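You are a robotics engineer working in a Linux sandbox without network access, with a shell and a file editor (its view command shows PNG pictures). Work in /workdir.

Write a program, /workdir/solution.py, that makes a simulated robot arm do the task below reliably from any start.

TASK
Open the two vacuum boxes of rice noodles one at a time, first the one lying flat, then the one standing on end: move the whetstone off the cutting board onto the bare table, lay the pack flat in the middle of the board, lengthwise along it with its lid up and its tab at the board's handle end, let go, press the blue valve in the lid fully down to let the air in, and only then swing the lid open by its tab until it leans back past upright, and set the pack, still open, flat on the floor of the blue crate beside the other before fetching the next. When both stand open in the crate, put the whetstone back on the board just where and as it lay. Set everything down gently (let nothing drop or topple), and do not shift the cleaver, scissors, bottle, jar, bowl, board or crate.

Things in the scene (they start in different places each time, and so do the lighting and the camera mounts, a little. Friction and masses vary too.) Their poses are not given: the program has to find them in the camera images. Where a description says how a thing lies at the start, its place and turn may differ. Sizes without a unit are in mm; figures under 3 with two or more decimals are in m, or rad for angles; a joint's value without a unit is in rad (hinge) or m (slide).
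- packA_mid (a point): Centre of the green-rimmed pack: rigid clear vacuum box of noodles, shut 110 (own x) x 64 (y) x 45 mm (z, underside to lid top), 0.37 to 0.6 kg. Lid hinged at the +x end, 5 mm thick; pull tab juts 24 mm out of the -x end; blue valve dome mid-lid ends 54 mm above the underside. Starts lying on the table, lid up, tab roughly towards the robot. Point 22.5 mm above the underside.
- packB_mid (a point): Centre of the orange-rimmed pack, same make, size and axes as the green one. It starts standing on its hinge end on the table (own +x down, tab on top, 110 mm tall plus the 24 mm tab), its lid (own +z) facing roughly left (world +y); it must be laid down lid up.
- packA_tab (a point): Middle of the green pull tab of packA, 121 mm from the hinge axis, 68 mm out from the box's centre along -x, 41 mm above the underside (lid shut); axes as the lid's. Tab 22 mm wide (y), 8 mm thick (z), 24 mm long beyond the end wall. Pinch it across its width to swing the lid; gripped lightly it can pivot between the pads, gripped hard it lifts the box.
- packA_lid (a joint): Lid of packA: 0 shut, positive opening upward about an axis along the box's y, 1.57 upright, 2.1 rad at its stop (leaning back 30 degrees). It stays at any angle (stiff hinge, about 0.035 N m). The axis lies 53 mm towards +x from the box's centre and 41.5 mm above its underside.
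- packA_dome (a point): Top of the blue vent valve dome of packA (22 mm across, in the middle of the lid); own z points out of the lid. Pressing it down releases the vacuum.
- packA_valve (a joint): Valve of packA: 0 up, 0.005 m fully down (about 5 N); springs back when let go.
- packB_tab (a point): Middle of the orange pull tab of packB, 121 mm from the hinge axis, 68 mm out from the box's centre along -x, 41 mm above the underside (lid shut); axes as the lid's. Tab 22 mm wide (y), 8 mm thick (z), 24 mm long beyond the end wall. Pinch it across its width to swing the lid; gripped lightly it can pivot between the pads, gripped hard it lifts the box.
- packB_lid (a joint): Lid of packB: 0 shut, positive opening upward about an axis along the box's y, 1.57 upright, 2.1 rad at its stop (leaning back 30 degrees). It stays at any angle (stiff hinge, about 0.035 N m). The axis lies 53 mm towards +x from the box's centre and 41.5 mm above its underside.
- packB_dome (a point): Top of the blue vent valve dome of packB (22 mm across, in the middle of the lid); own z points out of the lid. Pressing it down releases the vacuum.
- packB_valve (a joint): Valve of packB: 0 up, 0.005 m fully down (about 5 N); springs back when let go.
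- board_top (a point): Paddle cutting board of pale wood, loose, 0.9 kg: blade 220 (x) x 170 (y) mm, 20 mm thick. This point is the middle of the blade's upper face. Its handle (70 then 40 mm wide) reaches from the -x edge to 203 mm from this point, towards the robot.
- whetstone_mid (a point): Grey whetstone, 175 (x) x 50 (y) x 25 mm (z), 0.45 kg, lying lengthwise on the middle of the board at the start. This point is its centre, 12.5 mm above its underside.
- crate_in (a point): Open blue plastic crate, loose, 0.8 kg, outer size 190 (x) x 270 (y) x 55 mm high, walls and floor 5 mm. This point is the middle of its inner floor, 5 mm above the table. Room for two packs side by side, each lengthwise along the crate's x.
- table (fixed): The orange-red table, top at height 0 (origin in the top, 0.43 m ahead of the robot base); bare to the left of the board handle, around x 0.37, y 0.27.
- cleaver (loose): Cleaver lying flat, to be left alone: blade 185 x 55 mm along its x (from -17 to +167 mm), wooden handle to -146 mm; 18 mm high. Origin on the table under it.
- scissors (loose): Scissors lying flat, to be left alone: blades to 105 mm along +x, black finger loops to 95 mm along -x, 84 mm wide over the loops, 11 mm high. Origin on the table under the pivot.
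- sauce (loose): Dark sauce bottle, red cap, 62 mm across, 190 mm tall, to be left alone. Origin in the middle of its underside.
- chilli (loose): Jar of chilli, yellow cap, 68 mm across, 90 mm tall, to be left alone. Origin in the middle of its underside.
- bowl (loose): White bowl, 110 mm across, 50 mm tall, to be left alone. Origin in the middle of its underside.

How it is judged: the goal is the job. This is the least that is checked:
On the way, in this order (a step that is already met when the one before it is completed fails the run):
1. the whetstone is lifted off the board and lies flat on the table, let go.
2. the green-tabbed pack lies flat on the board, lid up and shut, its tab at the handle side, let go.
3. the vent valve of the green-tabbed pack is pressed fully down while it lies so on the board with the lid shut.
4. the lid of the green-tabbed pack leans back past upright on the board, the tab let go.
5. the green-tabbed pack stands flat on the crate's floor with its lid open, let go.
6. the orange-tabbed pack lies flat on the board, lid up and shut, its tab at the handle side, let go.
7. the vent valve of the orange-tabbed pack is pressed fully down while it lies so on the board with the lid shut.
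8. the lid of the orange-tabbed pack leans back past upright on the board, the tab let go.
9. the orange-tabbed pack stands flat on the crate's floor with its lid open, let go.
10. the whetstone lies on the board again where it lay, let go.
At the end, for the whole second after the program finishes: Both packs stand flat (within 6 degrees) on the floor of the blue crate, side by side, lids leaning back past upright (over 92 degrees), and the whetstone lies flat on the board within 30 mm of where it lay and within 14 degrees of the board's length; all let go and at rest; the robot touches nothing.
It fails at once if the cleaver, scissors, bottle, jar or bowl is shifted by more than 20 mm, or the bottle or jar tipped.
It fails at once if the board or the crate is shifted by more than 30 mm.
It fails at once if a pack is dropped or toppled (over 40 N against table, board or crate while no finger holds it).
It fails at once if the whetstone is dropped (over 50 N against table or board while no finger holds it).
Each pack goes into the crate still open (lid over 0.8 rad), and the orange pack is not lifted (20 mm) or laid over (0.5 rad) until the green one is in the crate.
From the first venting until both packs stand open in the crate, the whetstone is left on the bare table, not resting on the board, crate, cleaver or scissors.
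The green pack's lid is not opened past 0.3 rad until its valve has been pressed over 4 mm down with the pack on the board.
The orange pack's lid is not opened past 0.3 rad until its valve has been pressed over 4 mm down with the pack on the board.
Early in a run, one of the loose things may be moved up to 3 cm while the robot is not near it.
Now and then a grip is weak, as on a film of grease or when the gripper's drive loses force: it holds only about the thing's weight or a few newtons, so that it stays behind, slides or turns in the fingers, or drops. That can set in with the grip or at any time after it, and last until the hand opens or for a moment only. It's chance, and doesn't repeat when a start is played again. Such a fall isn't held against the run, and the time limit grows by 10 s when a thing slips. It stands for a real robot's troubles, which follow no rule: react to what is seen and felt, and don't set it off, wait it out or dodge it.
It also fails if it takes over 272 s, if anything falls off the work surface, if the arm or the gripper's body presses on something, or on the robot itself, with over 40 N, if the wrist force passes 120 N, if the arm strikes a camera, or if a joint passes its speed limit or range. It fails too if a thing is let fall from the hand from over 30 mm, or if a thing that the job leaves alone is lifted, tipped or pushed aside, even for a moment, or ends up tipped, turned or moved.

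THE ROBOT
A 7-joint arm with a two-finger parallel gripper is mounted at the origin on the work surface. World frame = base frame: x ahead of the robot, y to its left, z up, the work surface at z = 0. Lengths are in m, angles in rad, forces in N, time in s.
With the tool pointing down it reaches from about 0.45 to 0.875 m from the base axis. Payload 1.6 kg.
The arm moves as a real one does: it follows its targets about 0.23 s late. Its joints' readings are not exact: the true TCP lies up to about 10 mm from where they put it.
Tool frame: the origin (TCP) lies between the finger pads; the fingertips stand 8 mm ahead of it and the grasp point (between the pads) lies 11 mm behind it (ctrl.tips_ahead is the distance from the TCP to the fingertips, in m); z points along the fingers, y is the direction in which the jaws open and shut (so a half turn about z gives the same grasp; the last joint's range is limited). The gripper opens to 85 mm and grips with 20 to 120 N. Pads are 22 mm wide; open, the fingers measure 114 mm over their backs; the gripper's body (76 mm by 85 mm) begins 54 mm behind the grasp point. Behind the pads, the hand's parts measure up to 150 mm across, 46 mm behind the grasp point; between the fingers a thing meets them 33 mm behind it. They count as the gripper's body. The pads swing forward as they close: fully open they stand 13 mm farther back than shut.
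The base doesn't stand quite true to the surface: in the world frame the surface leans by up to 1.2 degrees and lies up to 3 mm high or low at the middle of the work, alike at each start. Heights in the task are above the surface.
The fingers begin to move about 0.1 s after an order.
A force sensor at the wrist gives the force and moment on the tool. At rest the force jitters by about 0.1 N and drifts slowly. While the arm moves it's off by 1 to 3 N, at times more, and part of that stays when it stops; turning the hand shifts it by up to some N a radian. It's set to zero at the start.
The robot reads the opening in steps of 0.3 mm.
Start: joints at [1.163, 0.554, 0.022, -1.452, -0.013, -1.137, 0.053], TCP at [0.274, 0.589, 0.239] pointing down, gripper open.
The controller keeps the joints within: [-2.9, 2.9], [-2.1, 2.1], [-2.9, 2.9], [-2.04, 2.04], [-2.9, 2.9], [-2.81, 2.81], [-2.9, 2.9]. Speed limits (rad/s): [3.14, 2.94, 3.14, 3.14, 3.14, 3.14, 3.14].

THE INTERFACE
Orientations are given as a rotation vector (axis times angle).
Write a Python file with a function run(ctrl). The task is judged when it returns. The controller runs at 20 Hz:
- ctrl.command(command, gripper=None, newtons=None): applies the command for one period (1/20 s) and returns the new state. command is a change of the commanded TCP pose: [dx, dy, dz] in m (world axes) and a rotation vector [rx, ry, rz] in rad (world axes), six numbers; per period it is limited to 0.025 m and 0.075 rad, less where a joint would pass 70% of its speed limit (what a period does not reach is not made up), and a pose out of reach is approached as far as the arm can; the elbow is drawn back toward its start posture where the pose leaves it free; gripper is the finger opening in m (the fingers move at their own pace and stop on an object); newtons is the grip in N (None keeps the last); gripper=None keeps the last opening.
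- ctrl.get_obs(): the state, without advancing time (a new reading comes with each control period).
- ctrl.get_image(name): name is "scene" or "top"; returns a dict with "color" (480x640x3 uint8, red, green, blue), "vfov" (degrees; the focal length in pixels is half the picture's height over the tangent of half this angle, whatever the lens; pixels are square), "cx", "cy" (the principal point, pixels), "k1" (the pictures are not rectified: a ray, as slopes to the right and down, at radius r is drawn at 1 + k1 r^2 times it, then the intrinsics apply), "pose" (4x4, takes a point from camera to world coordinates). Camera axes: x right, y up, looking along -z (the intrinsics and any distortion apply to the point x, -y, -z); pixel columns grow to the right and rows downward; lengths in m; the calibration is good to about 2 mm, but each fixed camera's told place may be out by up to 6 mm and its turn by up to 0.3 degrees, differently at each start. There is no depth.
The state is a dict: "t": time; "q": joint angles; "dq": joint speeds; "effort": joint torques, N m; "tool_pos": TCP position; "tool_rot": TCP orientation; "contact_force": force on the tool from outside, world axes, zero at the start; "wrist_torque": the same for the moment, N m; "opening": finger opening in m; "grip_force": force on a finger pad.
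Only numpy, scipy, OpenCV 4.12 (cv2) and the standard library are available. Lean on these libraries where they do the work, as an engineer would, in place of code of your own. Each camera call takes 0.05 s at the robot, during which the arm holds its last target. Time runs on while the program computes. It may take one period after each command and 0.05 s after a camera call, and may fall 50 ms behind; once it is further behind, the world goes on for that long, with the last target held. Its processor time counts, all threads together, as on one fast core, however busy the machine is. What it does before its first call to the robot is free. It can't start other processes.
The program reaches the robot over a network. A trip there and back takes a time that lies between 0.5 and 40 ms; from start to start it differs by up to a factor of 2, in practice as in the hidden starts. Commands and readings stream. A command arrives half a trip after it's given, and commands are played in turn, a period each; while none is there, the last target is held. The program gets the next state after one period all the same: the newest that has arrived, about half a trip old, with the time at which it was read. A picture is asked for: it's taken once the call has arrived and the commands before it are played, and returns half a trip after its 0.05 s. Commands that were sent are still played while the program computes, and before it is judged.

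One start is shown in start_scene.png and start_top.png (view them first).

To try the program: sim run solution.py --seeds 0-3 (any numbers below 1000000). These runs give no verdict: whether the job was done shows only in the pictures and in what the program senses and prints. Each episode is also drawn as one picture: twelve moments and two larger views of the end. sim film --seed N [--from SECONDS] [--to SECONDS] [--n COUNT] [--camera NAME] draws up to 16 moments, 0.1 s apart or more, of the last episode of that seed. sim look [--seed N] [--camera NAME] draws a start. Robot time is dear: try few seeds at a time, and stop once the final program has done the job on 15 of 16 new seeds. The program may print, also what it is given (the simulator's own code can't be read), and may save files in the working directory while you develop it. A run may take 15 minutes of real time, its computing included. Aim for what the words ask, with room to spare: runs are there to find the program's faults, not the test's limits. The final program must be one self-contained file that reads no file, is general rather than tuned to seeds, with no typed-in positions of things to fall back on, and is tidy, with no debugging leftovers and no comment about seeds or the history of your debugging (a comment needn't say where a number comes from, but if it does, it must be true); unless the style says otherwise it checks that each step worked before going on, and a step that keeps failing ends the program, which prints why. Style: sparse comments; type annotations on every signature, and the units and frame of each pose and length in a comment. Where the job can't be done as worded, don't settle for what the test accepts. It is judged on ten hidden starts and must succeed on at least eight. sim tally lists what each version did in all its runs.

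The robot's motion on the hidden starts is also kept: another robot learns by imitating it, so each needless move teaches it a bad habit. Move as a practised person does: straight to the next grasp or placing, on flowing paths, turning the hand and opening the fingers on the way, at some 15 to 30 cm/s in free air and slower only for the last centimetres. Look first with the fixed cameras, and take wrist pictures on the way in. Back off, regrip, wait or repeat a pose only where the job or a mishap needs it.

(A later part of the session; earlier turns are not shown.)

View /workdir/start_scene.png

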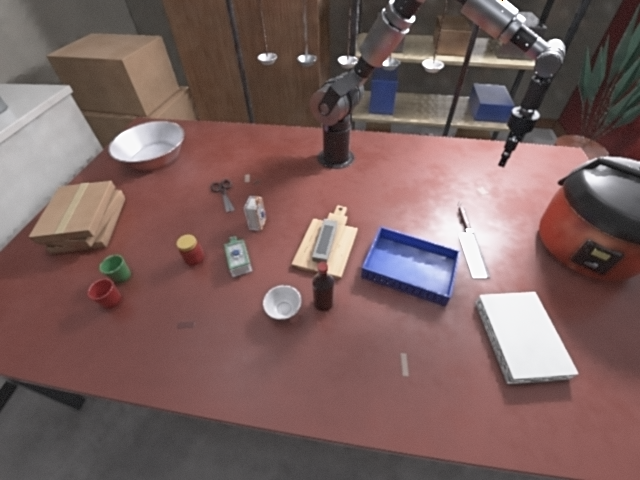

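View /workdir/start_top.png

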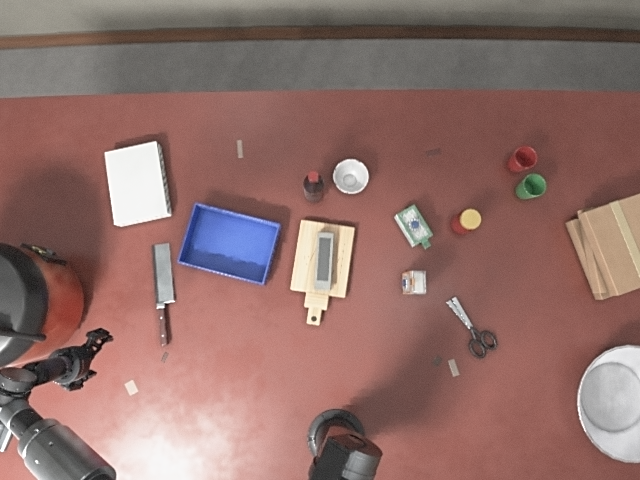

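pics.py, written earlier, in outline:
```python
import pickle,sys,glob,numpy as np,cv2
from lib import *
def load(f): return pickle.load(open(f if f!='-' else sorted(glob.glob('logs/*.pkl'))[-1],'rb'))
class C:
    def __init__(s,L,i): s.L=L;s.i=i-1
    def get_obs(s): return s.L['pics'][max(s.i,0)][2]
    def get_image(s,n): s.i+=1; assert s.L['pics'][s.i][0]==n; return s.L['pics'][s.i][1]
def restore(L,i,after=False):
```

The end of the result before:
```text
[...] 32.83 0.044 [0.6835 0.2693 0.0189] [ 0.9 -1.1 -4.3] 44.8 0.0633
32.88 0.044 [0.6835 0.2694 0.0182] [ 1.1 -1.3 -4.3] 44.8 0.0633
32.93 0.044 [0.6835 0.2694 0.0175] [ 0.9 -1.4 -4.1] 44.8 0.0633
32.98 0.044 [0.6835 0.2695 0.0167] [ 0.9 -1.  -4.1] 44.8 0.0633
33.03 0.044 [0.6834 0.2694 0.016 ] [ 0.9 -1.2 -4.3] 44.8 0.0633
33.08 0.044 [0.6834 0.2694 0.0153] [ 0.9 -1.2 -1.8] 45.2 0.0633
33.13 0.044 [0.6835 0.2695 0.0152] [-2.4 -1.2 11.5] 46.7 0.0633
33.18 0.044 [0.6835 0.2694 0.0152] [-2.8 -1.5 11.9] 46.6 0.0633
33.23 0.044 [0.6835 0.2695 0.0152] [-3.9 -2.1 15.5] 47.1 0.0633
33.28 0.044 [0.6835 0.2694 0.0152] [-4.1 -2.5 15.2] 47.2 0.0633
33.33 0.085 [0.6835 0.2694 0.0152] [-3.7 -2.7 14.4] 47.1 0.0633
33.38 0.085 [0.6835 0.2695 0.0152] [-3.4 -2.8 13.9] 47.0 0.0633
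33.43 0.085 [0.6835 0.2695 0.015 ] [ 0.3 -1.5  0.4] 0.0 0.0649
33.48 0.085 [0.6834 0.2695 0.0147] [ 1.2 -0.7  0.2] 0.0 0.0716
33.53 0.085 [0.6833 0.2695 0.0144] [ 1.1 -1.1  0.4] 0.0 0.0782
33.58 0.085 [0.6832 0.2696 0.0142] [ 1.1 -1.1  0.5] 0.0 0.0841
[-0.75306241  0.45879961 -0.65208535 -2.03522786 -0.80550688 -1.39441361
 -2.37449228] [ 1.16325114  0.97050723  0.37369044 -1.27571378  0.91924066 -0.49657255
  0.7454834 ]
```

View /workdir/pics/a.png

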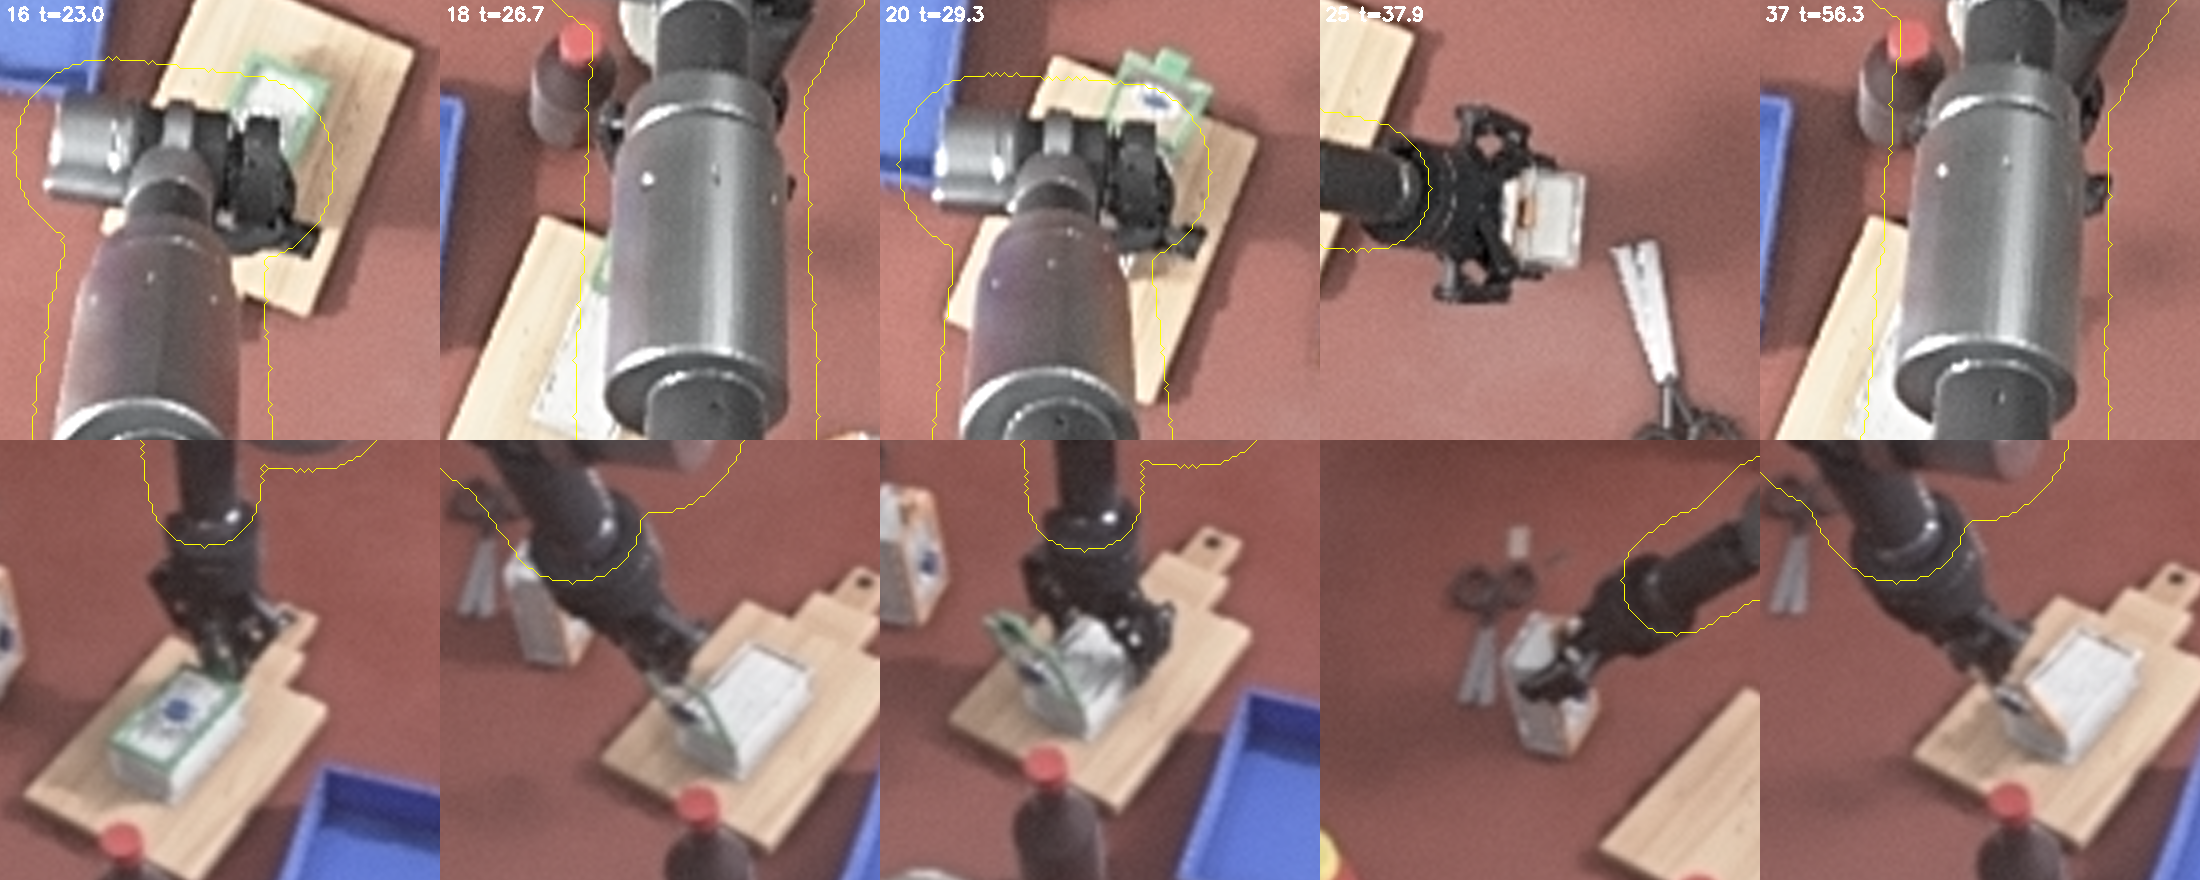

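```bash
cd /workdir; cat > t4.py <<'E'
from pics import *
np.set_printoptions(precision=4,suppress=True)
L=load(sys.argv[1]);M=[]
for a in sys.argv[2:]:
    j,V=restore(L,int(a)-2);r=j.robot;H=hand_shape(r.opening)
    f=refine(V[1:],H,r.pose,(0,1),[j.bottle.placed],(4,3,2,2,2),.6)
    print(a,twist(r.pose,f.pose)[:3]+r.bias,f.misfit,f.pose[:3,3])
    M.append(np.vstack([draw(v,[(H,f.pose),j.stone.placed],r.pose[:3,3]+[0,0,.03],6,40) for v in V]))
cv2.imwrite('pics/a.png',np.hstack(M)[...,::-1])
E
python3 t4.py - 5 7 44 46;  python3 - <<'E'
from pics import *
L=load('-')
for a,o in L['steps'][::6]:
    if o['q'][3]<-1.99:
        P=(shift(o['tool_pos'])@turn(o['tool_rot']));print('%.1f'%o['t'],o['q'].round(2),np.linalg.norm(apply(P,WRIST)-SHOULDER).round(3))
E
```

View /workdir/pics/a.png

```text
5 [-0.0058 -0.0069  0.    ] 0.31431543760762537 [ 0.5435 -0.0375  0.0366]
7 [-0.002  -0.0005  0.0002] 0.3554396594464234 [0.369  0.2772 0.0184]
44 [-0.0022 -0.0006 -0.0001] 0.346462411547868 [0.3719 0.2842 0.0151]
46 [-0.0047 -0.0065 -0.0006] 0.3233111953802638 [ 0.5464 -0.0338  0.0312]
7.3 [ 0.41  0.57 -0.15 -2.    0.27 -0.71  0.38] 0.487
7.6 [ 0.59  0.57 -0.16 -2.01  0.31 -0.7   0.5 ] 0.48
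7.9 [ 0.69  0.59 -0.14 -1.99  0.33 -0.68  0.59] 0.489
21.4 [ 0.13  0.56 -0.13 -2.    0.16 -0.64  0.29] 0.495
21.7 [ 0.13  0.58 -0.13 -2.    0.17 -0.62  0.28] 0.492
22.0 [ 0.13  0.58 -0.13 -2.01  0.18 -0.62  0.28] 0.492
22.3 [ 0.13  0.58 -0.13 -2.01  0.18 -0.62  0.28] 0.491
22.6 [ 0.13  0.58 -0.13 -2.01  0.18 -0.62  0.28] 0.491
23.1 [ 0.13  0.58 -0.13 -2.01  0.18 -0.62  0.28] 0.491
23.4 [ 0.13  0.58 -0.13 -2.    0.18 -0.63  0.28] 0.493
36.8 [ 0.39  0.78 -0.42 -2.02 -0.78 -0.75 -0.64] 0.505
37.1 [ 0.46  0.92 -0.6  -2.03 -0.71 -0.56 -0.74] 0.49
37.4 [ 0.46  0.96 -0.64 -2.03 -0.69 -0.5  -0.76] 0.488
37.7 [ 0.47  0.97 -0.65 -2.04 -0.68 -0.5  -0.77] 0.487
38.3 [ 0.47  0.97 -0.65 -2.04 -0.68 -0.5  -0.78] 0.487
38.6 [ 0.46  0.88 -0.65 -2.03 -0.66 -0.56 -0.84] 0.488
38.9 [ 0.39  0.75 -0.56 -2.02 -0.58 -0.6  -0.94] 0.494
39.2 [ 0.21  0.61 -0.38 -2.01 -0.41 -0.61 -1.11] 0.501
39.5 [-0.08  0.5  -0.13 -2.   -0.11 -0.6  -1.37] 0.505
39.8 [-0.39  0.48  0.13 -2.01  0.26 -0.61 -1.7 ] 0.503
40.1 [-0.62  0.52  0.29 -2.02  0.59 -0.65 -2.  ] 0.497
40.4 [-0.73  0.61  0.36 -2.02  0.8  -0.68 -2.21] 0.493
40.7 [-0.75  0.67  0.37 -2.02  0.88 -0.67 -2.31] 0.491
41.0 [-0.75  0.71  0.37 -2.02  0.9  -0.65 -2.35] 0.491
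41.3 [-0.75  0.72  0.37 -2.02  0.91 -0.65 -2.36] 0.492
41.6 [-0.74  0.72  0.35 -2.02  0.92 -0.65 -2.37] 0.491
42.1 [-0.73  0.72  0.34 -2.02  0.92 -0.65 -2.37] 0.49
42.4 [-0.55  0.67  0.24 -2.    0.81 -0.59 -2.17] 0.492
65.2 [ 0.61  0.64  0.01 -2.    0.23 -0.61  0.73] 0.501
65.5 [ 0.61  0.66  0.01 -2.    0.23 -0.59  0.73] 0.499
65.8 [ 0.61  0.66  0.01 -2.    0.23 -0.59  0.73] 0.499
66.3 [ 0.62  0.65  0.01 -2.    0.23 -0.59  0.73] 0.499
66.6 [ 0.61  0.61 -0.01 -2.    0.23 -0.63  0.71] 0.498
66.9 [ 0.55  0.59 -0.06 -2.02  0.25 -0.66  0.6 ] 0.487
67.2 [ 0.42  0.58 -0.1  -2.01  0.25 -0.69  0.46] 0.487
```

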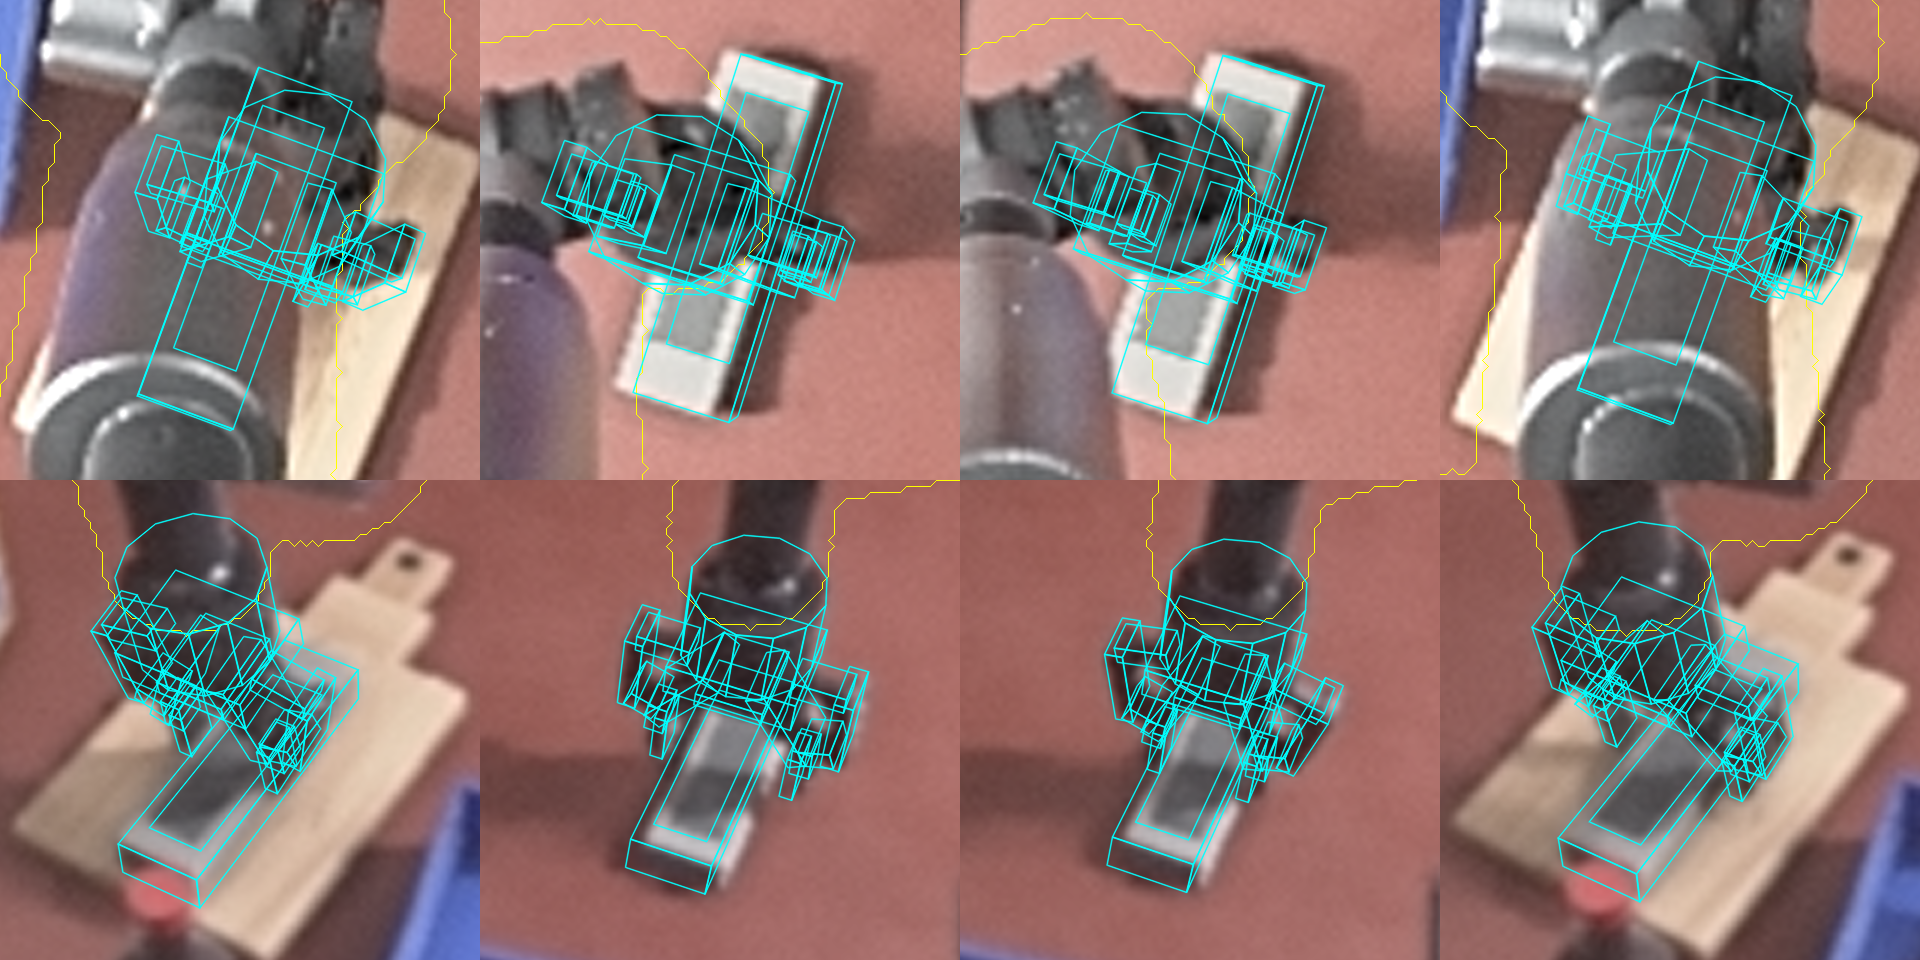

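```bash
cd /workdir; cat > t4.py <<'E'
from pics import *
np.set_printoptions(precision=4,suppress=True)
L=load(sys.argv[1]);M=[]
for a in sys.argv[2:]:
    j,V=restore(L,int(a)-2);r=j.robot;H=hand_shape(r.opening)
    f=refine(V[1:],H,r.pose,(0,1,3),[j.bottle.placed],(4,3,2,2,2,2,2),.6)
    print(a,twist(r.pose,f.pose)+np.r_[r.bias,0,0,0],f.misfit,f.pose[:3,3],j.stone.pose[:3,3],r.pose[:3,3])
    M.append(np.vstack([draw(V[1],it,r.pose[:3,3]+[0,0,.03],9,32) for it in([],[(H,f.pose)])]))
cv2.imwrite('pics/a.png',np.hstack(M[:3])[...,::-1])
E
python3 t4.py - 7 44 12 5 10 14 20 22 25 27 29 31 33 41 46
```

View /workdir/pics/a.png

```text
7 [-0.002   0.0004  0.0002  0.0122 -0.      0.    ] 0.3565334498005755 [0.369  0.2781 0.0184] [0.37 0.27 0.  ] [0.3666 0.2715 0.0184]
44 [-0.0021 -0.0003 -0.0001  0.0044 -0.     -0.    ] 0.34626375582296526 [0.372  0.2846 0.0151] [ 0.3724  0.2789 -0.    ] [0.3687 0.2794 0.0151]
12 [-0.0037 -0.0044  0.0014  0.0265  0.     -0.    ] 0.3255494676512579 [ 0.5318 -0.0353  0.0381] [ 0.3724  0.2789 -0.    ] [ 0.5333 -0.0355  0.0381]
5 [-0.0056 -0.0065  0.      0.0025 -0.      0.    ] 0.3143616824020301 [ 0.5438 -0.0372  0.0366] [ 0.5506 -0.0323  0.02  ] [ 0.5493 -0.0307  0.0366]
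10 [-0.0089 -0.0127  0.0004 -0.0089  0.      0.    ] 0.34913234527687675 [ 0.6217 -0.2561  0.0159] [0.37 0.27 0.  ] [ 0.6281 -0.2465  0.0159]
14 [-0.0057 -0.005   0.0006  0.0109  0.      0.    ] 0.34399757470785236 [ 0.5306 -0.0345  0.077 ] [ 0.3724  0.2789 -0.    ] [ 0.5328 -0.0353  0.077 ]
20 [-0.0062 -0.0057  0.0005  0.0157  0.      0.    ] 0.32701973755635794 [ 0.5304 -0.0355  0.0347] [ 0.3724  0.2789 -0.    ] [ 0.5325 -0.0355  0.0347]
22 [-0.004  -0.0005  0.0002  0.0284 -0.     -0.    ] 0.3121326446781039 [0.6788 0.2696 0.0131] [ 0.3724  0.2789 -0.    ] [0.6778 0.2638 0.0131]
25 [-0.0048 -0.001  -0.      0.0142 -0.      0.    ] 0.30159309468864715 [ 0.4522 -0.2354  0.0793] [ 0.3724  0.2789 -0.    ] [ 0.4529 -0.2387  0.0793]
27 [-0.     -0.005  -0.0006 -0.03   -0.     -0.    ] 0.30742663814577104 [ 0.5238 -0.058   0.0394] [ 0.3724  0.2789 -0.    ] [ 0.5194 -0.0568  0.0394]
29 [-0.0107 -0.01   -0.0014 -0.0296  0.     -0.    ] 0.30830772570754644 [ 0.5244 -0.042   0.0341] [ 0.3724  0.2789 -0.    ] [ 0.5308 -0.036   0.0341]
31 [-0.0056 -0.0044 -0.0012  0.0313 -0.      0.    ] 0.3183737851506333 [ 0.5279 -0.0327  0.0336] [ 0.3724  0.2789 -0.    ] [ 0.528  -0.034   0.0336]
33 [-0.004  -0.0051  0.0008  0.0033 -0.     -0.    ] 0.33169358738681726 [ 0.533  -0.0337  0.0768] [ 0.3724  0.2789 -0.    ] [ 0.532  -0.0347  0.0768]
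41 [-0.0045 -0.003   0.0002  0.0208  0.      0.    ] 0.33095157752313525 [0.6626 0.1589 0.0144] [ 0.3724  0.2789 -0.    ] [0.6613 0.1556 0.0144]
46 [-0.0049 -0.0035 -0.0006  0.0497 -0.     -0.    ] 0.31605474195625116 [ 0.5462 -0.0308  0.0312] [ 0.5506 -0.0323  0.02  ] [ 0.5463 -0.0306  0.0312]
```

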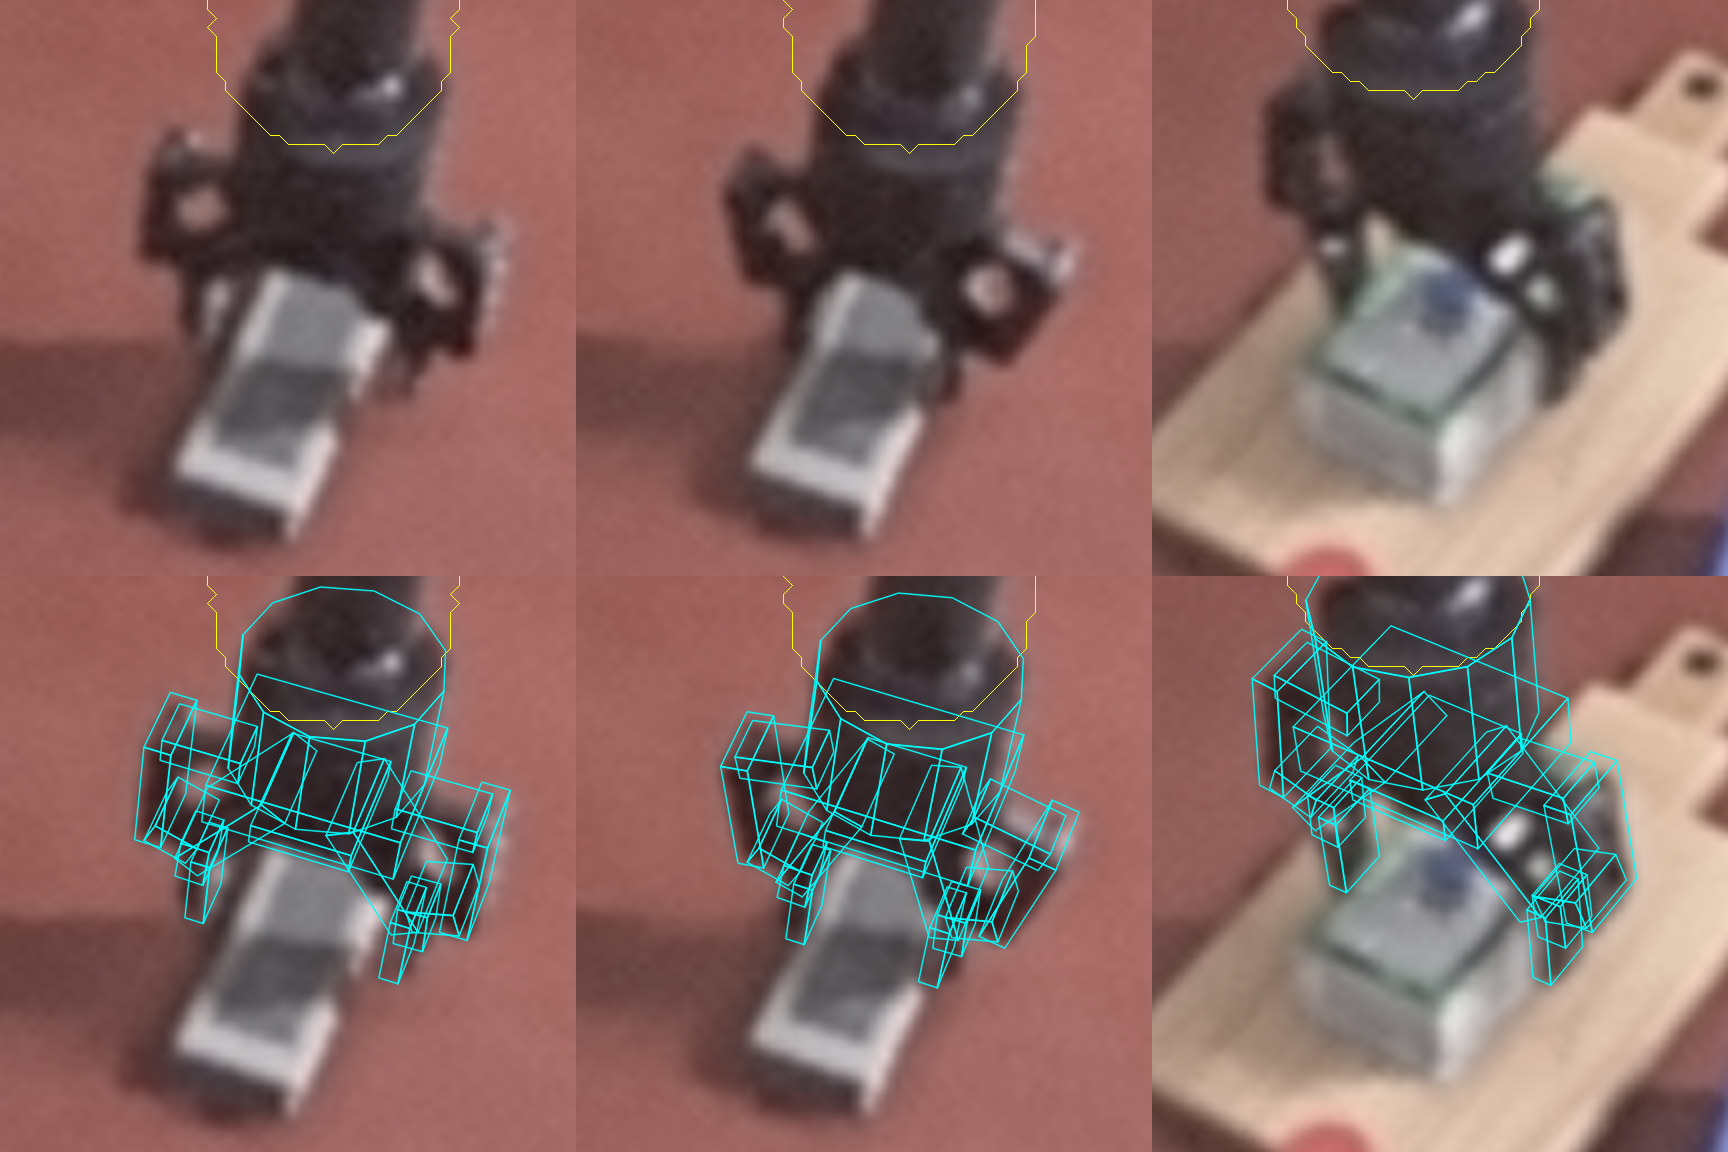

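```bash
cd /workdir; cat > t5.py <<'E'
from pics import *
np.set_printoptions(precision=1,suppress=True,linewidth=200)
L=load(sys.argv[1]);S=L['steps']
t=np.array([o['t'] for a,o in S]);P=np.array([o['tool_pos'] for a,o in S]);C=L['pics'][0][2]['tool_pos']+np.cumsum([a[0][:3] for a,o in S],0)
from scipy.signal import lfilter
tt=np.arange(0,t[-1]+1,.005)
U=C[np.clip(np.searchsorted(t,tt+.0)-0,0,len(C)-1)]
for d,tau in[(.11,.127)]:
    k=np.exp(-.005/tau);Uf=lfilter([1-k],[1,-k],U-U[0],axis=0)+U[0]
    M=np.array([np.interp(t-d,tt,Uf[:,i]) for i in range(3)]).T
v=np.r_[0,np.linalg.norm(np.diff(P,axis=0),axis=1)/.05]
for i in range(0,len(t),8):
    if v[i]<.02: print('%.1f'%t[i],(P[i]-M[i])*1000,S[i][1]['contact_force'],'%.3f'%v[i])
E
python3 t5.py -
```

```text
1.0 [-0.1  0.1  0. ] [-0.1  0.1  0.3] 0.000
5.4 [0.3 0.3 0.3] [2.4 6.3 4.1] 0.009
8.5 [0.4 0.7 1.5] [ 1.  -0.9 -4.8] 0.020
8.9 [0.3 0.2 2.6] [-1.6 -0.6 28.3] 0.001
9.3 [ 0.3  0.  -0.1] [ 1.  -1.7 -0.1] 0.001
13.6 [0.7 0.6 0.7] [-0.8 -1.3 20.2] 0.009
16.3 [ 0.2 -0.1  1.3] [ 1.1 -1.8 -4.6] 0.016
16.7 [0.1 0.1 0.6] [-1.  -0.5 -0.5] 0.003
18.1 [-0.1  0.  -0.3] [ 1.1 -1.1  0.3] 0.008
18.9 [ 0.2 -0.1  1.1] [ 1.1 -1.3  0. ] 0.011
19.3 [ 0.1 -0.1  0.9] [ 0.6 -1.3  1.8] 0.010
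19.7 [ 0.1 -0.1  1.1] [-0.4 -0.9  4.4] 0.010
20.1 [ 0.  -0.1  0.7] [-3.4  0.2 21.3] 0.000
21.8 [ 0.3 -0.1  0.7] [ 1.3 -1.3 -0.1] 0.002
22.2 [ 0.1 -0.2  0.5] [ 0.7 -2.1  0.3] 0.001
22.6 [ 0.  -0.2  0.5] [ 0.6 -2.3  0.5] 0.002
23.2 [ 0.  -0.1 -0. ] [ 0.3 -3.2  1.5] 0.000
26.0 [ 0.7 -0.3  2. ] [ 2.2 -2.1  5.7] 0.002
26.4 [ 1.5 -0.6  1.7] [ 2.7 -2.5  7.1] 0.002
27.0 [0.3 0.  1. ] [ 0.5 -1.6 -0.3] 0.017
29.0 [ 0.5 -0.1  1.3] [ 1.2 -1.4  0. ] 0.006
29.6 [-0.2 -0.1 -2.4] [ 0.9 -1.5 -5.6] 0.015
32.4 [ 0.4 -0.   1.5] [ 1.  -1.2 -4.5] 0.013
32.8 [ 0.2 -0.1  1.2] [ 0.9 -1.1 -4.3] 0.015
33.2 [ 0.2 -0.1  3.1] [-3.9 -2.1 15.5] 0.001
33.9 [ 0.1  0.  -0.6] [ 1.3 -1.2  0.1] 0.018
37.6 [0.1 0.1 1.1] [ 2.7 15.1 24.2] 0.012
41.1 [0.2 0.4 1.7] [-0.2 -0.1 -4.1] 0.018
41.5 [ 0.9 -0.5  1.7] [ 0.1 -0.1 -0.9] 0.005
42.1 [-0.1  0.1  0.4] [-0.  -0.2  0.9] 0.008
43.3 [-0.   0.2  0.9] [ 0.1 -0.2  0.4] 0.011
43.9 [-0.  -1.1  0.1] [-3.2 -1.2 10. ] 0.001
44.7 [ 0.2 -0.4  1.6] [ 0.5 -0.3 -5.6] 0.003
45.1 [-0.1 -0.4  1.3] [ 0.6 -0.7 -4.8] 0.003
45.5 [-0.  -0.3  1.3] [ 1.  -1.2 -5. ] 0.002
45.9 [ 0.1 -0.2  1.4] [ 0.7 -1.3 -5. ] 0.002
46.7 [ 0.  -0.2  1.6] [-1.8  1.1 11.4] 0.002
47.1 [ 0.4 -0.2  0.6] [ 0.7 -1.2  0.3] 0.008
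48.5 [0.5 0.5 0.9] [ 1.1 -1.3  0.2] 0.004
49.3 [ 0.1 -0.   0.8] [ 1.1 -1.3  0.3] 0.011
49.7 [ 0.  -0.   0.8] [ 0.5 -1.3  2.8] 0.009
50.1 [-0.1 -0.   1.3] [-0.7 -1.   4.8] 0.008
50.5 [ 1.  -0.4  1.7] [-2.9  0.1 22.8] 0.001
52.3 [ 0.1 -0.1  0.7] [ 0.6 -2.2  0.2] 0.003
52.7 [ 0.1 -0.2  0.5] [ 0.6 -2.5  0.3] 0.001
53.2 [ 0.1 -0.1  0.2] [-0.  -3.5  1.7] 0.001
56.0 [-0.2  0.1  0.5] [ 1.1 -0.9  0.4] 0.006
56.6 [ 0.1 -0.1  0.6] [ 1.1 -1.4 -0.3] 0.001
58.6 [ 0.4 -0.2  1.2] [ 1.  -1.3  0.2] 0.006
59.2 [-0.   0.  -2.5] [ 1.5 -1.3 -5.2] 0.014
61.6 [0.3 0.1 1.4] [ 1.  -1.1 -5. ] 0.015
62.0 [0.1 0.2 1.1] [ 1.  -0.9 -4.9] 0.015
62.4 [ 0.9 -0.3  1.8] [ 0.1 -0.9  0.2] 0.004
63.1 [-0.6  0.  -3.2] [ 1.2 -0.8 -0. ] 0.014
65.6 [ 0.1 -0.4  1. ] [ 0.2 -6.9  4.5] 0.012
66.2 [-0.4 -0.6 -0.7] [ 0.8 -5.1  3.9] 0.002
69.0 [0.3 0.  1.3] [ 1.  -1.4 -4.7] 0.016
69.4 [ 0.4 -0.2  2.8] [-4.5  0.6 31.7] 0.001
70.0 [-0.1 -0.  -0.5] [ 1.4 -1.4 -0.1] 0.017
71.2 [-0.2 -0.1 -0.4] [ 1.1 -1.2 -0.3] 0.006
```

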